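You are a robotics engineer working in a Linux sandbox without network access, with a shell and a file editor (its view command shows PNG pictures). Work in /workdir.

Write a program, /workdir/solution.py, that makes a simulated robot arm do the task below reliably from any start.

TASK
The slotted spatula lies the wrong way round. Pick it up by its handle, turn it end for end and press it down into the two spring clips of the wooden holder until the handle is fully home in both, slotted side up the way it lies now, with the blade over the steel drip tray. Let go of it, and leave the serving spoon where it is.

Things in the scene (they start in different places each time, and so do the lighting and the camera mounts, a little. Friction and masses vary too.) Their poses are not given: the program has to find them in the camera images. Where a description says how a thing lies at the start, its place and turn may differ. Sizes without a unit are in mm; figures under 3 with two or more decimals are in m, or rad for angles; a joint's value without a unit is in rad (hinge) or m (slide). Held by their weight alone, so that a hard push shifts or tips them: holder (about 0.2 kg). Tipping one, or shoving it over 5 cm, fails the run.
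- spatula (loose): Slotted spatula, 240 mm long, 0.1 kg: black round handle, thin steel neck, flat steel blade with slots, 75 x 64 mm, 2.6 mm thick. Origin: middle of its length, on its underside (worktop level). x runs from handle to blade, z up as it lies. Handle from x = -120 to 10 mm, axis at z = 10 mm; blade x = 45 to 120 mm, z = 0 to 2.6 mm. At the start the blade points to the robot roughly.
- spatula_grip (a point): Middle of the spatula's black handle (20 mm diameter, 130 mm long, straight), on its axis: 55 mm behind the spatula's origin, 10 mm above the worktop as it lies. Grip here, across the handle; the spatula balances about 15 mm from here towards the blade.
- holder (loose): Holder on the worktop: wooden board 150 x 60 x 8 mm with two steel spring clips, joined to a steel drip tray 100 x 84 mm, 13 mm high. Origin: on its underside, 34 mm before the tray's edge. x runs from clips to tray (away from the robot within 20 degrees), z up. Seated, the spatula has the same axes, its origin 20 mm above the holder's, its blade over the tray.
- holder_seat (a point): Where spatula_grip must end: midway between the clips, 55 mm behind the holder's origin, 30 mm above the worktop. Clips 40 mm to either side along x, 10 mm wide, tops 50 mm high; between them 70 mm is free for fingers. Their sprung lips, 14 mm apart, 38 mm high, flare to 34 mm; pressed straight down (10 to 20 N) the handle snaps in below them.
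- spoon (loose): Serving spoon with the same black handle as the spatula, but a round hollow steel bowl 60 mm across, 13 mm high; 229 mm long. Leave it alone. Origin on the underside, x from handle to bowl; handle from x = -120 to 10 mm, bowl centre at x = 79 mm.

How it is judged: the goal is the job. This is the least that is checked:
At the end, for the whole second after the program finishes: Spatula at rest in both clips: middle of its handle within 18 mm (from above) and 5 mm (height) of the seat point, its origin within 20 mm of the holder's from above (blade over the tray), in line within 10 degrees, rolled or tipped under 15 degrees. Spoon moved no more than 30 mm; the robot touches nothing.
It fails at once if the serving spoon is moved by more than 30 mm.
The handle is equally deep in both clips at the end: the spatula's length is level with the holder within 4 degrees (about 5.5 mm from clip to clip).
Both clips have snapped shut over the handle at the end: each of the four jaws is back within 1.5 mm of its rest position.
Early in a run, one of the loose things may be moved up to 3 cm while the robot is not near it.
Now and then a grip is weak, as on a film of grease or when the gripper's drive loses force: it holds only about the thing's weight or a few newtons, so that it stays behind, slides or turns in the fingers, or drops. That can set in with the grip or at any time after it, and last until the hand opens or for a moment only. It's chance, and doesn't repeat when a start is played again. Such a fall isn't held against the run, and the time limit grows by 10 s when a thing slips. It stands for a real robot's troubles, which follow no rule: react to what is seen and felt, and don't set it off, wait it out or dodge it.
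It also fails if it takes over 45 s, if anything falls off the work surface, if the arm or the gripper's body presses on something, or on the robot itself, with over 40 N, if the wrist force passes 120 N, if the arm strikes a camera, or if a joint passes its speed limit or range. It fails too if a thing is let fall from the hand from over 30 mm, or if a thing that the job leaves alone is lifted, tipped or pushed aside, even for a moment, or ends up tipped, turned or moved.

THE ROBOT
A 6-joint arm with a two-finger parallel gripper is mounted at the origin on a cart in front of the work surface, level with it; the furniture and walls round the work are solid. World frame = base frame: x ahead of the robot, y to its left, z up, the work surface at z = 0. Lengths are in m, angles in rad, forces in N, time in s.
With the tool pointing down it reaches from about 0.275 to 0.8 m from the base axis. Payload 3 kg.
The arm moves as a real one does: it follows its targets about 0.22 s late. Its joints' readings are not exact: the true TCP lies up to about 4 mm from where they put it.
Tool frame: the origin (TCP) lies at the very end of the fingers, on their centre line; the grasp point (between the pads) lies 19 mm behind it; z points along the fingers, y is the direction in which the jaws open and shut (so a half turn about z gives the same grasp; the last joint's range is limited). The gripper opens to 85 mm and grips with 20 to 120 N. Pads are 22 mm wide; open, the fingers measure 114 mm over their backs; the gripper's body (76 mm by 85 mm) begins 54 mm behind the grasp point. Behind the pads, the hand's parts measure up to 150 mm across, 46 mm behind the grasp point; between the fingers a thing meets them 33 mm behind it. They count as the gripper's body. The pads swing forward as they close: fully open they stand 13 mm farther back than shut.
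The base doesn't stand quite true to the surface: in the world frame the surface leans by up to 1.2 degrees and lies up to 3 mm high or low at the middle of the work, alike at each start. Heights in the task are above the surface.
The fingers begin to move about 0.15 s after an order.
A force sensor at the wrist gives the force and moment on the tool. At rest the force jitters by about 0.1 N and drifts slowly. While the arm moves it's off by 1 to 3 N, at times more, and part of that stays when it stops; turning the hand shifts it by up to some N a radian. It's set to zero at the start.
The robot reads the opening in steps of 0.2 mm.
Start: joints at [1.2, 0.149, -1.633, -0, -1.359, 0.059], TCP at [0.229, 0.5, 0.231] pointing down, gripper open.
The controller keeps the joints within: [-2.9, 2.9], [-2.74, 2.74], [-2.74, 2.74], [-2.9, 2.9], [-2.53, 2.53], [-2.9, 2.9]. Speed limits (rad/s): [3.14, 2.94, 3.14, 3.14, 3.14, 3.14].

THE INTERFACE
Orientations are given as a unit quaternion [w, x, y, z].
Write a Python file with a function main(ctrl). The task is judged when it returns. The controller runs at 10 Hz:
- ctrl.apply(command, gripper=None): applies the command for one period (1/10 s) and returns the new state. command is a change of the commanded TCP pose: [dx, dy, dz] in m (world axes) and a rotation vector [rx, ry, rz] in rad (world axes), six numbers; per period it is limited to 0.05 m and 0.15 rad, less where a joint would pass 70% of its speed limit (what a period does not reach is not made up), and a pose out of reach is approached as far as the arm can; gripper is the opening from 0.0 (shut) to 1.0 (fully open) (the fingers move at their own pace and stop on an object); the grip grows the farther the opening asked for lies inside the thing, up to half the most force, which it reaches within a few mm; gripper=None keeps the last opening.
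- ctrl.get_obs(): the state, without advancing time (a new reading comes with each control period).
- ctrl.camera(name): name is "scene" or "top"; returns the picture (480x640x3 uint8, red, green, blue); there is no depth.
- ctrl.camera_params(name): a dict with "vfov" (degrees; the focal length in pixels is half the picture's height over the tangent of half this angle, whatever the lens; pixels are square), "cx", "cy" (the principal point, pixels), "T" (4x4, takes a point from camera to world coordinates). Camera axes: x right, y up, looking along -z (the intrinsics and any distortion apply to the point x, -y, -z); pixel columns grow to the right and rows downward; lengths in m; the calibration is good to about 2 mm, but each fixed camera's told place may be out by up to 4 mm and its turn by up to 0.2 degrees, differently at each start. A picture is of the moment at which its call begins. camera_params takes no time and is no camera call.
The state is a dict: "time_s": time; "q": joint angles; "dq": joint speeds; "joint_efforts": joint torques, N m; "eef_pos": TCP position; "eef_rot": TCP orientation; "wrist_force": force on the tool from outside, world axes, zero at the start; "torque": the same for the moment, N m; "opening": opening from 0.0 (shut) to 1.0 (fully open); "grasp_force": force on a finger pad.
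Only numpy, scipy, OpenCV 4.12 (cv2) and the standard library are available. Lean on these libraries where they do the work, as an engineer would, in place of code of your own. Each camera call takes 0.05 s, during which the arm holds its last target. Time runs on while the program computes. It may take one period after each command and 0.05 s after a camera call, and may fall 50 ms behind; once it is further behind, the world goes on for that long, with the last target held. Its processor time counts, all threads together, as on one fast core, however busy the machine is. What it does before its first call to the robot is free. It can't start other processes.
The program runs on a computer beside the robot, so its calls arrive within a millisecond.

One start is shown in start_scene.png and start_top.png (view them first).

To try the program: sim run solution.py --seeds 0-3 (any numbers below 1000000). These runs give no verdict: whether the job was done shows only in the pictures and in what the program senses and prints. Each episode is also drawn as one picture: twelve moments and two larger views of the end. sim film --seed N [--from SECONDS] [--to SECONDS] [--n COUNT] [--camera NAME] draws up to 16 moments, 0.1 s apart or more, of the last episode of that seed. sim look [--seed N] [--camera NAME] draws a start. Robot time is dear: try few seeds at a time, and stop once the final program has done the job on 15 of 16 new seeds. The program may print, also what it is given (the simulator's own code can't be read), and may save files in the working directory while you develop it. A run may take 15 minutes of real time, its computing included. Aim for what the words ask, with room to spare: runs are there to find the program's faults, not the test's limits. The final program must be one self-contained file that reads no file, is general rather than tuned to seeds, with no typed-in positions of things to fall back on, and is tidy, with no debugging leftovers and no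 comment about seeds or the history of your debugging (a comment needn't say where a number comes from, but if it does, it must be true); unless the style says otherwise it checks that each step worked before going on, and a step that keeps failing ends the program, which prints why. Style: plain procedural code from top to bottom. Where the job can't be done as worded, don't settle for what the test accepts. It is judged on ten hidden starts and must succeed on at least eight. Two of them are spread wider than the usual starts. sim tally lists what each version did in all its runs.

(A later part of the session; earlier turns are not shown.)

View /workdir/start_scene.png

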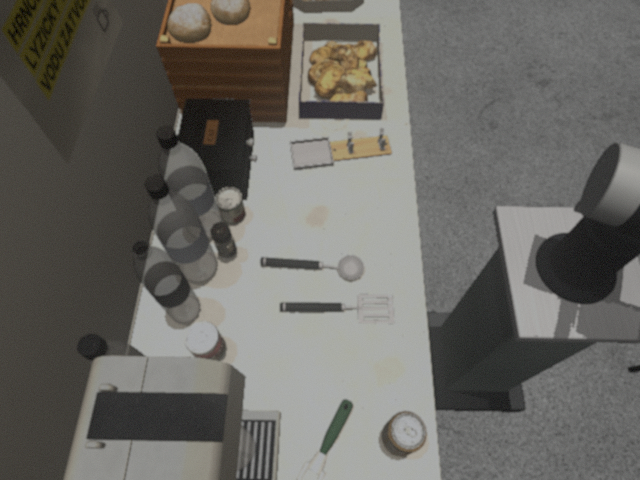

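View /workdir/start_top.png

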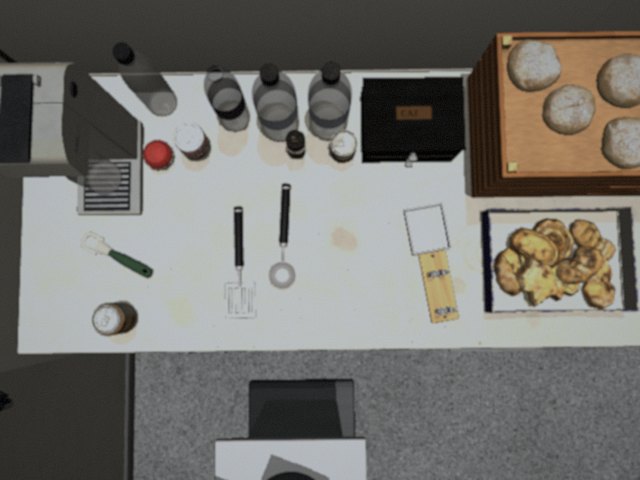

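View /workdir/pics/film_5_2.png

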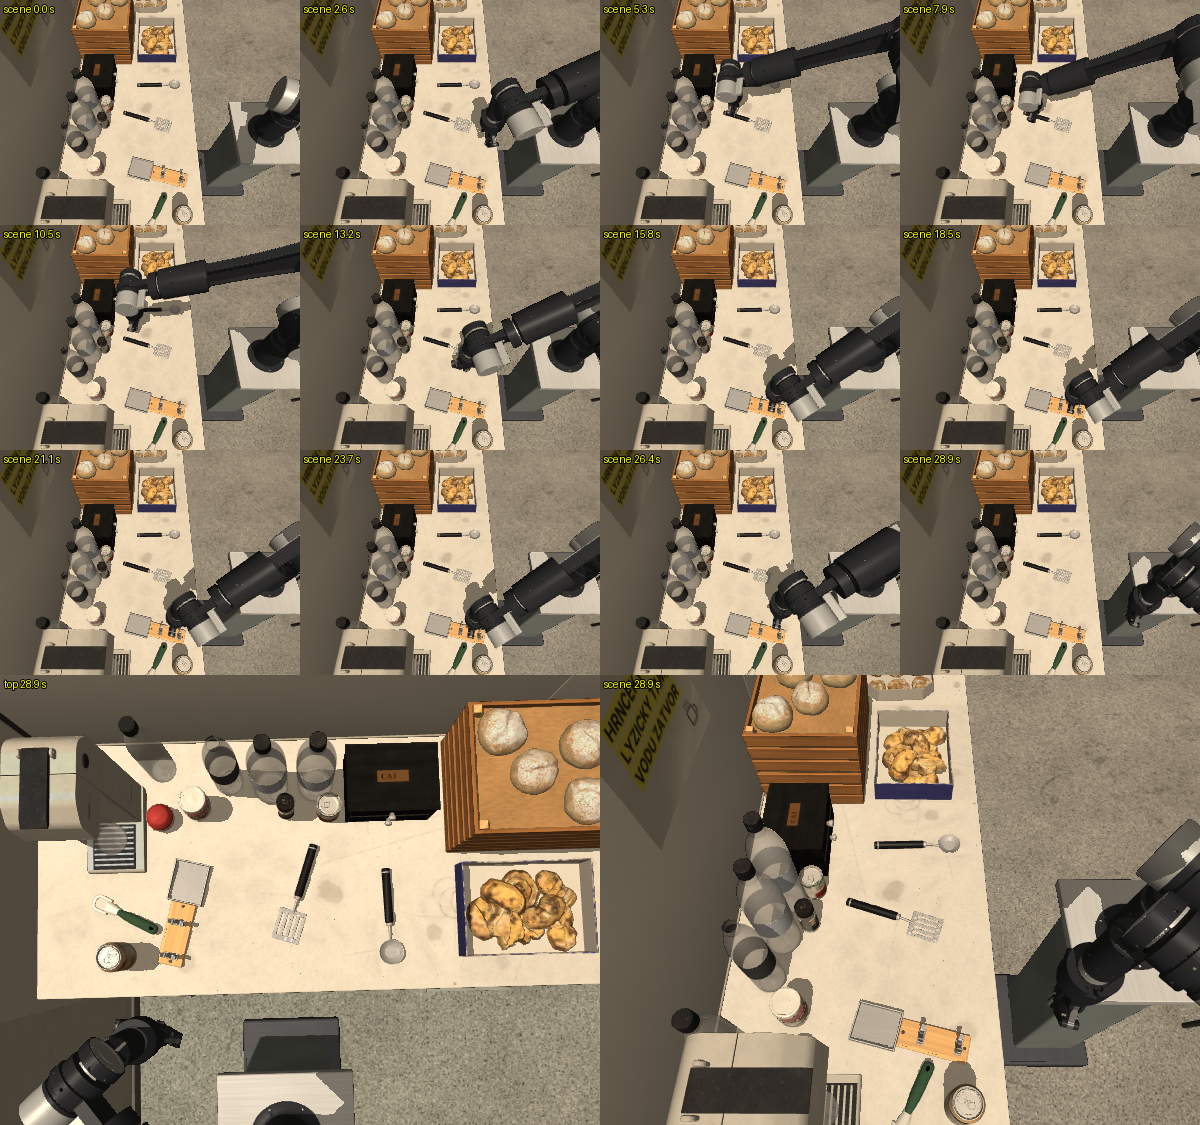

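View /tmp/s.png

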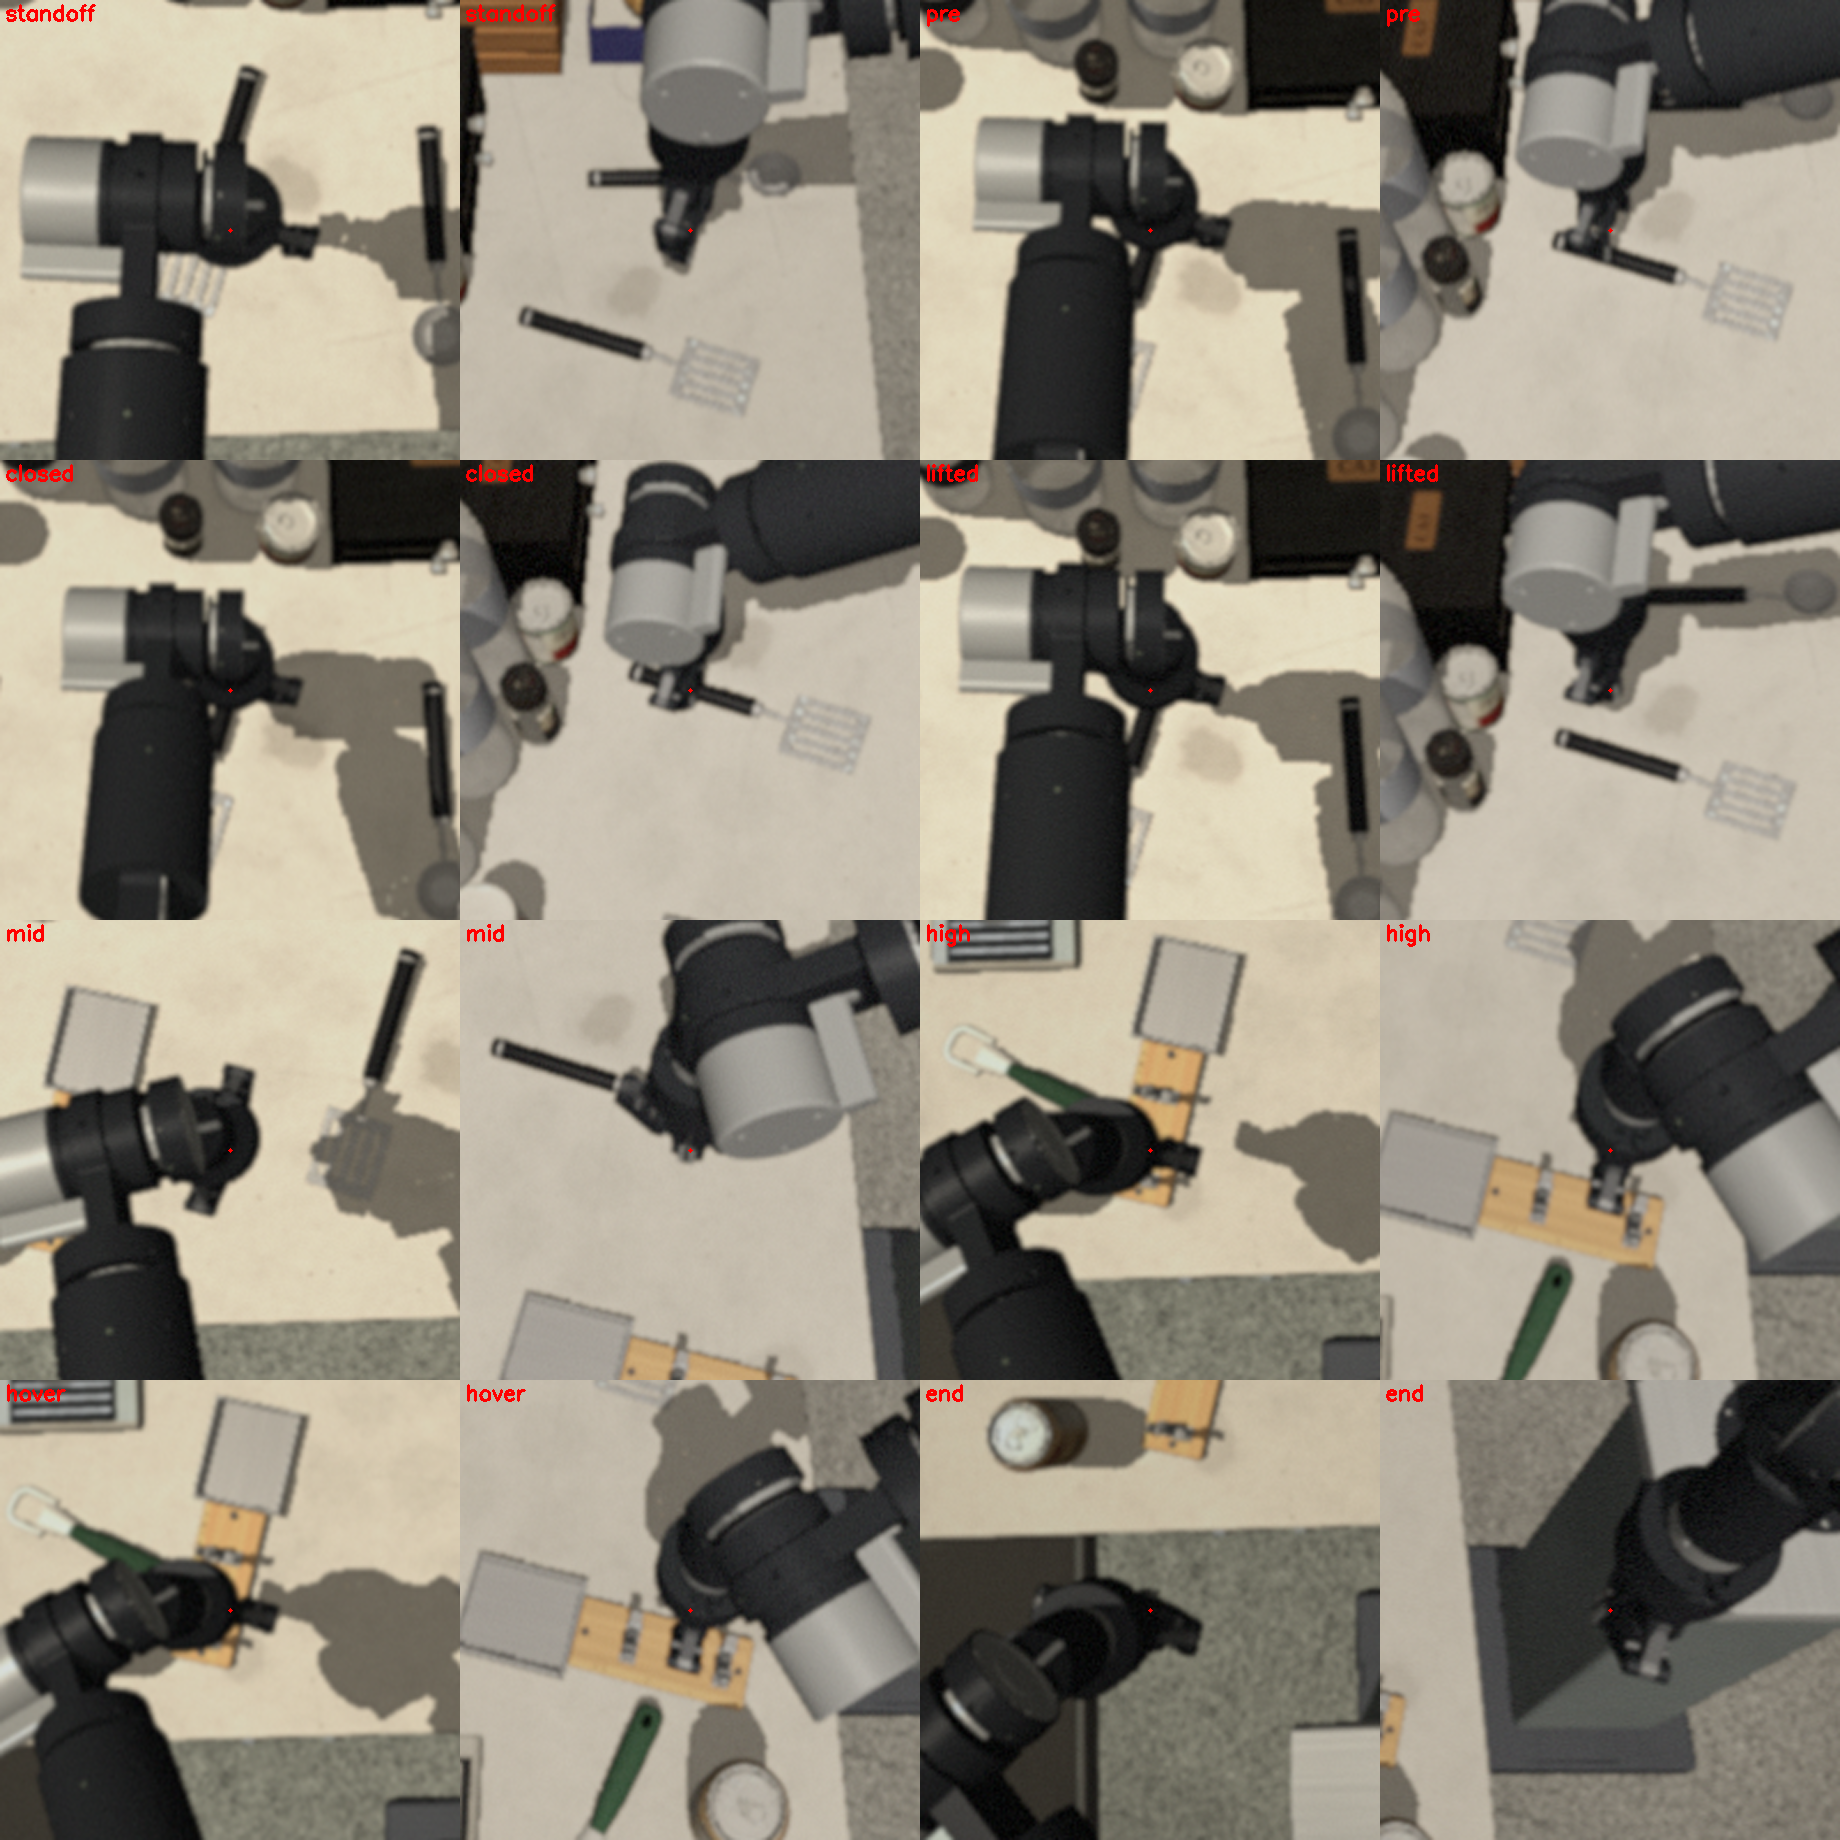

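```bash
cd /workdir; cat > solution.py <<'E'
"""Pick up the slotted spatula, turn it end for end and press it into the holder's clips.

A thing's pose is (x, y, z, yaw, pitch): the middle of a handle's axis, or the middle of the
board's top. The hand always points down; its pose is (x, y, z, yaw), the yaw being that of
the tool's x axis, which lies along a gripped handle.
"""
import cv2
import numpy as np

cv2.setNumThreads(1)

UP = np.array([0.0, 0.0, 1.0])

# The things
HANDLE_RADIUS = 0.010
GRIP_TO_MIDDLE = 0.055      # from the middle of the handle to the middle of the spatula
BOARD_HEIGHT = 0.008
BOARD_TO_SEAT = -0.014      # along the holder, from the middle of the board
SEAT_ABOVE_BOARD = 0.022

# The robot and its work space
WRIST_LIMIT = 2.86          # last joint, a little inside its range
ARM_SIDE_OFFSET = 0.0324    # of the tool from the plane that the first joint swings
LOOK_X = 0.33               # with the hand drawn back to here, both cameras see the worktop
TURN_X = 0.49               # where the spatula's middle is kept while it turns
TRAVEL_Z = 0.14
OPEN = 0.5                  # enough for the handle, yet narrow beside its neighbours
FINGER_SWING = 0.002        # how far the tips come forward from OPEN to gripping
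MAX_ROUNDS = 7


# ---------------------------------------------------------------- seeing

def take_views(robot):
    """The top and the scene picture, as layers of log brightness and of wood colour."""
    ctrl = robot["ctrl"]
    images = {name: ctrl.camera(name) for name in ("top", "scene")}
    views = []
    for (name, image), shift in zip(images.items(), robot["camera_shifts"]):
        params = ctrl.camera_params(name)
        pose = np.array(params["T"])
        red, green, blue = cv2.split(cv2.GaussianBlur(image.astype(np.float32), (0, 0), 0.5) + 8)
        views.append({
            "light": np.log(np.maximum(np.maximum(red, green), blue)),
            "wood": np.log(np.minimum(red, green) / blue),
            "eye": pose[:3, 3] + shift, "axes": pose[:3, :3],
            "cx": params["cx"], "cy": params["cy"],
            "focal": image.shape[0] / 2 / np.tan(np.radians(params["vfov"]) / 2)})
    return views


def sample(view, layer, points):
    """A layer's values where a 2-D array of world points appears in the picture."""
    c = (points - view["eye"]) @ view["axes"]
    u = view["cx"] - view["focal"] * c[..., 0] / c[..., 2]
    v = view["cy"] + view["focal"] * c[..., 1] / c[..., 2]
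    return cv2.remap(view[layer], np.float32(u), np.float32(v), cv2.INTER_LINEAR,
                     borderMode=cv2.BORDER_REPLICATE)


def heading(yaw):
    return np.stack([np.cos(yaw), np.sin(yaw), 0 * yaw], -1)


def forward_of(poses):
    pitch = poses[..., 4, None]
    return heading(poses[..., 3]) * np.cos(pitch) + UP * np.sin(pitch)


def spots(poses, along, across, left=None):
    """World points (pose, point, xyz) at the given offsets from each of several poses."""
    if left is None:
        left = heading(poses[:, 3] + np.pi / 2)
    offsets = np.stack([np.ones_like(along), along, across], -1)
    return offsets @ np.stack([poses[:, :3], forward_of(poses), left], 1)


def edge_pairs(half_width, stations, ends, end_stations, gap):
    """Rows along, across, step along, step across: points on an outline, the step leading out."""
    sides = [(s, k * half_width, 0, k * gap) for k in (1, -1) for s in stations]
    return np.array(sides + [(s, t, np.sign(s) * gap, 0) for s in ends for t in end_stations]).T


# The edge at -53 mm is that of the steel ring, which tells the handle's butt from its front.
HANDLE_EDGES = edge_pairs(HANDLE_RADIUS, np.linspace(-0.048, 0.06, 13), (0.065, -0.053, -0.065),
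                          np.linspace(-0.005, 0.005, 4), 0.0025)
FRONT_EDGES = edge_pairs(HANDLE_RADIUS, np.linspace(0.042, 0.061, 5), (0.065,),
                         np.linspace(-0.005, 0.005, 6), 0.0025)
BOARD_EDGES = edge_pairs(0.030, np.linspace(-0.07, 0.07, 15), (0.075, -0.075),
                         np.linspace(-0.024, 0.024, 7), 0.003)


def handle_score(view, poses, edges=HANDLE_EDGES):
    """How well the picture shows a black handle's outline at each pose, from 0 to 1."""
    s, t, ds, dt = edges
    left = np.cross(view["eye"] - poses[:, :3], forward_of(poses))
    left /= np.linalg.norm(left, axis=1, keepdims=True)
    inner = sample(view, "light", spots(poses, s - ds, t - dt, left))
    outer = sample(view, "light", spots(poses, s + ds, t + dt, left))
    return np.tanh(np.maximum(outer - inner, 0)).mean(axis=1)


def front_score(view, poses):
    """The same for the handle's front end, which sticks out from under the hand."""
    return handle_score(view, poses, FRONT_EDGES)


def board_score(view, poses):
    """The same for the wooden board. Where a side faces the camera, its foot is the outline."""
    s, t, ds, dt = BOARD_EDGES
    outward = spots(poses[:1], ds, dt)[0] - poses[0, :3]
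    facing = (outward @ (view["eye"] - poses[0, :3]) > 0) & (ds <= 0)
    drop = np.outer(facing, BOARD_HEIGHT * UP)
    inner = sample(view, "wood", spots(poses, s - ds, t - dt) - drop)
    outer = sample(view, "wood", spots(poses, s + ds, t + dt) - drop)
    return np.tanh(3 * np.maximum(inner - outer, 0)).mean(axis=1)


def blade_evidence(view, pose):
    """Positive for the stripes of slots ahead of a handle, negative for the rim of a bowl."""
    s, t = np.meshgrid(np.linspace(0.118, 0.160, 12), np.linspace(-0.034, 0.034, 69), indexing="ij")
    patch = sample(view, "light", spots(pose[None], s.ravel(), t.ravel()) - 0.008 * UP).reshape(s.shape)
    profile = np.median(patch - cv2.GaussianBlur(patch, (0, 0), 4, sigmaY=0.1), axis=0)
    wave = profile * np.exp(2j * np.pi * t[0] / 0.014)
    stripes = min(abs(wave[abs(t[0] - middle) < 0.0135].mean()) for middle in (-0.014, 0, 0.014))
    a = np.linspace(0, 2 * np.pi, 32, endpoint=False)
    inner, outer = (sample(view, "light", spots(pose[None], 0.134 + r * np.cos(a), r * np.sin(a)))
                    for r in (0.026, 0.034))
    return 10 * stripes - max(np.percentile(outer - inner, 30), 0)


def fit(score, views, pose, along=0.0, across=0.0, height=0.0, yaw=0.0):
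    """The best pose within the given ranges of a guess, and its score: a grid, then finer ones."""
    steps = np.array([0.003, 0.003, 0.003, 0.04, 1.0])
    counts = np.ceil(np.array([along, across, height, yaw, 0]) / steps)
    for _ in range(4):
        grid = np.stack(np.meshgrid(*[np.arange(-n, n + 1) for n in counts]), -1).reshape(-1, 5) * steps
        poses = pose + grid
        poses[:, :2] = spots(pose[None], grid[:, 0], grid[:, 1])[0, :, :2]
        scores = np.mean([score(view, poses) for view in views], axis=0)
        pose = poses[scores.argmax()]
        steps, counts = steps / 2, np.minimum(counts, 1)
    return pose, scores.max()


def triangulate(score, views, pose, rises, tilts=(0.0,)):
    """Slide a pose along the top camera's sight lines until the scene camera agrees with it."""
    top, scene = views
    rise, tilt = (a.ravel() for a in np.meshgrid(rises, tilts))
    ends = []
    for k in (-1, 1):
        end = pose[:3] + k * 0.065 * forward_of(pose)
        ray = top["eye"] - end
        ends.append(end + np.outer(rise + k * tilt, ray / ray[2]))
    axis = ends[1] - ends[0]
    poses = np.column_stack([(ends[0] + ends[1]) / 2, np.arctan2(axis[:, 1], axis[:, 0]),
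                             np.arctan2(axis[:, 2], np.hypot(axis[:, 0], axis[:, 1]))])
    scores = score(scene, poses) - abs(rise) - 2 * abs(tilt)
    return poses[scores.argmax()], scores.max()


def plan_grid(z, cell):
    x, y = np.meshgrid(np.arange(0.30, 0.80, cell), np.arange(-0.48, 0.48, cell), indexing="ij")
    return np.stack([x, y, np.full_like(x, z)], -1)


def shifted(image, cells):
    return cv2.warpAffine(image, np.array([[1, 0, cells[1]], [0, 1, cells[0]]]), image.shape[::-1],
                          flags=cv2.INTER_NEAREST, borderMode=cv2.BORDER_REPLICATE)


def find_bars(view, layer, sign, length, width, yaws, count):
    """Rough poses of the bars that stand out most from both their flanks all along their length."""
    cell = 0.004
    grid = plan_grid(HANDLE_RADIUS, cell)
    plan = cv2.GaussianBlur(sign * sample(view, layer, grid), (0, 0), width / 7 / cell)
    scores = []
    for yaw in yaws:
        flank = 0.85 * width / cell * heading(yaw + np.pi / 2)
        ridge = plan - np.maximum(shifted(plan, flank), shifted(plan, -flank))
        parts = np.array([shifted(ridge, s * length / cell * heading(yaw)) for s in np.linspace(-0.42, 0.42, 9)])
        scores.append(parts.mean(axis=0) - 0.5 * parts.std(axis=0))
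    best, best_yaw = np.max(scores, axis=0), yaws[np.argmax(scores, axis=0)]
    poses = []
    for _ in range(count):
        i, j = np.unravel_index(best.argmax(), best.shape)
        poses.append(np.r_[grid[i, j], best_yaw[i, j], 0])
        reach = 0.6 * length / cell * heading(best_yaw[i, j])[1::-1]
        cv2.line(best, np.int32([j, i] - reach), np.int32([j, i] + reach), -9, int(1.5 * width / cell))
    return poses


def find_handles(top):
    """Pose and score of each thing in the top picture that may be a handle, best first."""
    found = []
    for bar in find_bars(top, "light", -1, 0.13, 0.02, np.arange(-1.57, 1.57, 0.1), 7):
        both_ways = [fit(handle_score, [top], bar + [0, 0, 0, turn, 0], 0.018, 0.003, yaw=0.08)
                     for turn in (0, np.pi)]
        found.append(max(both_ways, key=lambda f: f[1]))
    return sorted(found, key=lambda f: -f[1])


def find_board(top):
    bars = find_bars(top, "wood", 1, 0.15, 0.06, np.arange(-0.8, 0.81, 0.1), 3)
    return max((fit(board_score, [top], np.r_[bar[:2], BOARD_HEIGHT, bar[3:]], 0.024, 0.009, yaw=0.12)
                for bar in bars), key=lambda f: f[1])


def align_cameras(robot, views, things):
    """Split the cameras' disagreement about things on the worktop evenly between the two."""
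    gaps = [fit(score, views[1:], pose, 0.015, 0.015, yaw=0.04)[0][:3] - pose[:3] for score, pose in things]
    half = np.median(gaps, axis=0) / 2
    robot["camera_shifts"] = [half, -half]
    robot["aligned"] = True
    for view, shift in zip(views, robot["camera_shifts"]):
        view["eye"] = view["eye"] + shift
    return half


def survey(robot, before=None):
    """Find the spatula, the spoon and the holder's board. None if they aren't all seen."""
    views = take_views(robot)
    handles = [pose for pose, _ in find_handles(views[0])[:4]]
    board, quality = find_board(views[0])
    if quality < 0.25:
        return None
    if not robot["aligned"]:
        things = [(board_score, board)] + [(handle_score, pose) for pose in handles[:2]]
        shift = np.r_[align_cameras(robot, views, things), 0, 0]
        board, handles = board + shift, [pose + shift for pose in handles]
    board = triangulate(board_score, views, board, np.arange(-0.012, 0.0121, 0.001))[0]

    rated = []
    for pose in handles:
        pose, agreement = triangulate(handle_score, views, pose, np.arange(-0.012, 0.06, 0.002),
                                      np.arange(-0.032, 0.0321, 0.002))
        rated.append((agreement + handle_score(views[0], pose[None])[0], pose))
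    rated.sort(key=lambda r: -r[0])
    if rated[1][0] < 0.6:
        return None
    pair = [pose for _, pose in rated[:2]]
    if before is None:
        pair.sort(key=lambda pose: -sum(blade_evidence(view, pose) for view in views))
    else:
        pair.sort(key=lambda pose: -np.linalg.norm(
            pose[:3] - before["spoon"][:3] + 0.1j * (forward_of(pose) - forward_of(before["spoon"]))))
    return {"spatula": pair[0], "spoon": pair[1], "board": board, "top": views[0],
            "board_quality": [board_score(view, board[None])[0] for view in views]}


def spatula_has_moved(robot, scene):
    """True if, with the hand above it, the handle shows clearly better somewhere else."""
    views = take_views(robot)
    here = fit(handle_score, views, scene["spatula"], 0.003, 0.003)[1]
    return fit(handle_score, views, scene["spatula"], 0.033, 0.033)[1] > here + 0.06


def track_board(views, scene):
    """Follow the holder if it has been moved, with whichever cameras have a clear view of it."""
    board = scene["board"]
    clear = []
    for view, usual in zip(views, scene["board_quality"]):
        pose, quality = fit(board_score, [view], board, 0.033, 0.033)
        pose, quality = fit(board_score, [view], pose, 0.006, 0.006, yaw=0.24)
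        if quality > 0.75 * usual:
            clear.append(pose)
    if clear:
        change = np.mean(clear, axis=0) - board
        if np.linalg.norm(change[:2]) > 0.004 or abs(change[3]) > 0.05:
            scene["board"] = board + change


def see_handle_in_hand(robot, views, depth):
    """Where the cameras see the handle's middle from the TCP; None if it isn't level in the hand."""
    tcp = np.array(robot["ctrl"].get_obs()["eef_pos"])
    expected = np.r_[tcp + depth * UP, robot["target"][3] + robot["blade_turn"], 0]
    pose, quality = fit(front_score, views, expected, 0.021, 0.009, 0.018)
    error = pose[:3] - expected[:3]
    if quality < 0.3 or abs(error[2]) > 0.013 or np.linalg.norm(error[:2]) > 0.019:
        return None
    return pose[:3] - tcp


def seat_of(board):
    return board[:3] + BOARD_TO_SEAT * heading(board[3]) + SEAT_ABOVE_BOARD * UP


def offset_from_seat(scene):
    """The spatula's offset from its seat: along, across, up and in yaw."""
    spatula, board = scene["spatula"], scene["board"]
    gap = spatula[:3] - seat_of(board)
    turn = (spatula[3] - board[3] + np.pi) % (2 * np.pi) - np.pi
    return gap @ heading(board[3]), gap @ heading(board[3] + np.pi / 2), gap[2], turn


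# ---------------------------------------------------------------- planning

def base_angle(point):
    """The first joint's angle with the TCP at a point. The last joint's is this less the yaw."""
    return np.arctan2(point[1], point[0]) + np.arcsin(ARM_SIDE_OFFSET / np.hypot(point[0], point[1]))


def plan_yaws(start, goal):
    """The hand's yaws to carry the spatula between two poses, and how far the last joint must go."""
    options = []
    for half_turns in range(-3, 4):
        for full_turns in range(-2, 3):
            first = start[3] + np.pi * half_turns
            last = goal[3] + np.pi * half_turns + 2 * np.pi * full_turns
            options.append((max(abs(base_angle(start) - first), abs(base_angle(goal) - last)), first, last))
    wrist, first, last = min(options)
    return first, last, wrist


def plan_to_seat(spatula, board):
    return plan_yaws(spatula, np.r_[seat_of(board), board[3]])


def discs(pose, along, radii):
    """Rows (x, y, radius) of discs along a thing's axis."""
    centres = spots(pose[None], np.array(along), np.zeros(len(along)))[0]
    return np.column_stack([centres[:, :2], radii])


def spoon_discs(spoon):
    return discs(spoon, np.r_[np.linspace(-0.06, 0.1, 12), 0.134], [0.011] * 12 + [0.03])


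def clearance(first, second):
    apart = np.linalg.norm(first[:, None, :2] - second[None, :, :2], axis=2)
    return (apart - first[:, None, 2] - second[None, :, 2]).min()


def choose_grip_shift(scene):
    """How far from the handle's middle to grip: zero unless the spoon or a clip is in the way."""
    spatula = scene["spatula"]
    clips = discs(scene["board"], BOARD_TO_SEAT + np.array([-0.04, 0.04]), [0.017, 0.017])
    obstacles = np.vstack([spoon_discs(scene["spoon"]), clips])
    rated = []
    for shift in (0.0, 0.02, -0.02, 0.04, -0.04):
        fingers = spots(spatula[None], np.full(2, shift), np.array([-0.026, 0.026]))[0]
        fingers[:, 2] = 0.012
        rated.append((min(clearance(fingers, obstacles), 0.004) - 0.01 * abs(shift), shift))
    return max(rated)[1]


def choose_resting_place(scene, held):
    """A clear place near the held spatula's pose, from which one grip takes it to the holder."""
    board, cell = scene["board"], 0.004
    obstacles = np.vstack([spoon_discs(scene["spoon"]),
                           discs(board, np.linspace(-0.05, 0.14, 7), [0.04] * 4 + [0.055] * 3)])
    grid = plan_grid(0.0, cell)
    plan = sample(scene["top"], "light", grid)
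    busy = cv2.morphologyEx(plan, cv2.MORPH_GRADIENT, np.ones((3, 3))) > 0.25
    along = np.linspace(-0.05, 0.16, 8)
    for x, y, _ in discs(scene["spatula"], along, along):
        busy &= np.hypot(grid[..., 0] - x, grid[..., 1] - y) > 0.04
    room = cv2.distanceTransform(np.uint8(~busy), cv2.DIST_L2, 3) * cell

    rated = []
    for x in (0.49, 0.53, 0.57):
        for y in np.arange(-0.28, 0.221, 0.025):
            for turn in np.arange(-0.75, 0.751, 0.15):
                yaw = held[3] + turn
                pose = np.r_[[x, y, 0] - GRIP_TO_MIDDLE * heading(yaw), yaw, 0]
                if abs(base_angle(pose) - yaw + held[4]) > WRIST_LIMIT:
                    continue
                if plan_to_seat(pose, board)[2] > WRIST_LIMIT - 0.08:
                    continue
                outline = discs(pose, along, [0.02, 0.04, 0.04, 0.02, 0.02, 0.04, 0.04, 0.04])
                i, j = np.int32((outline[:, :2] - grid[0, 0, :2]) / cell).T
                cost = (100 * max(0.02 - clearance(outline, obstacles), 0)
                        + 20 * np.maximum(outline[:, 2] + 0.01 - room[i, j], 0).mean()
                        + np.linalg.norm(pose[:2] - held[:2]) + 0.05 * abs(turn))
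                rated.append((cost, *pose))
    return np.array(min(rated)[1:])
E
```

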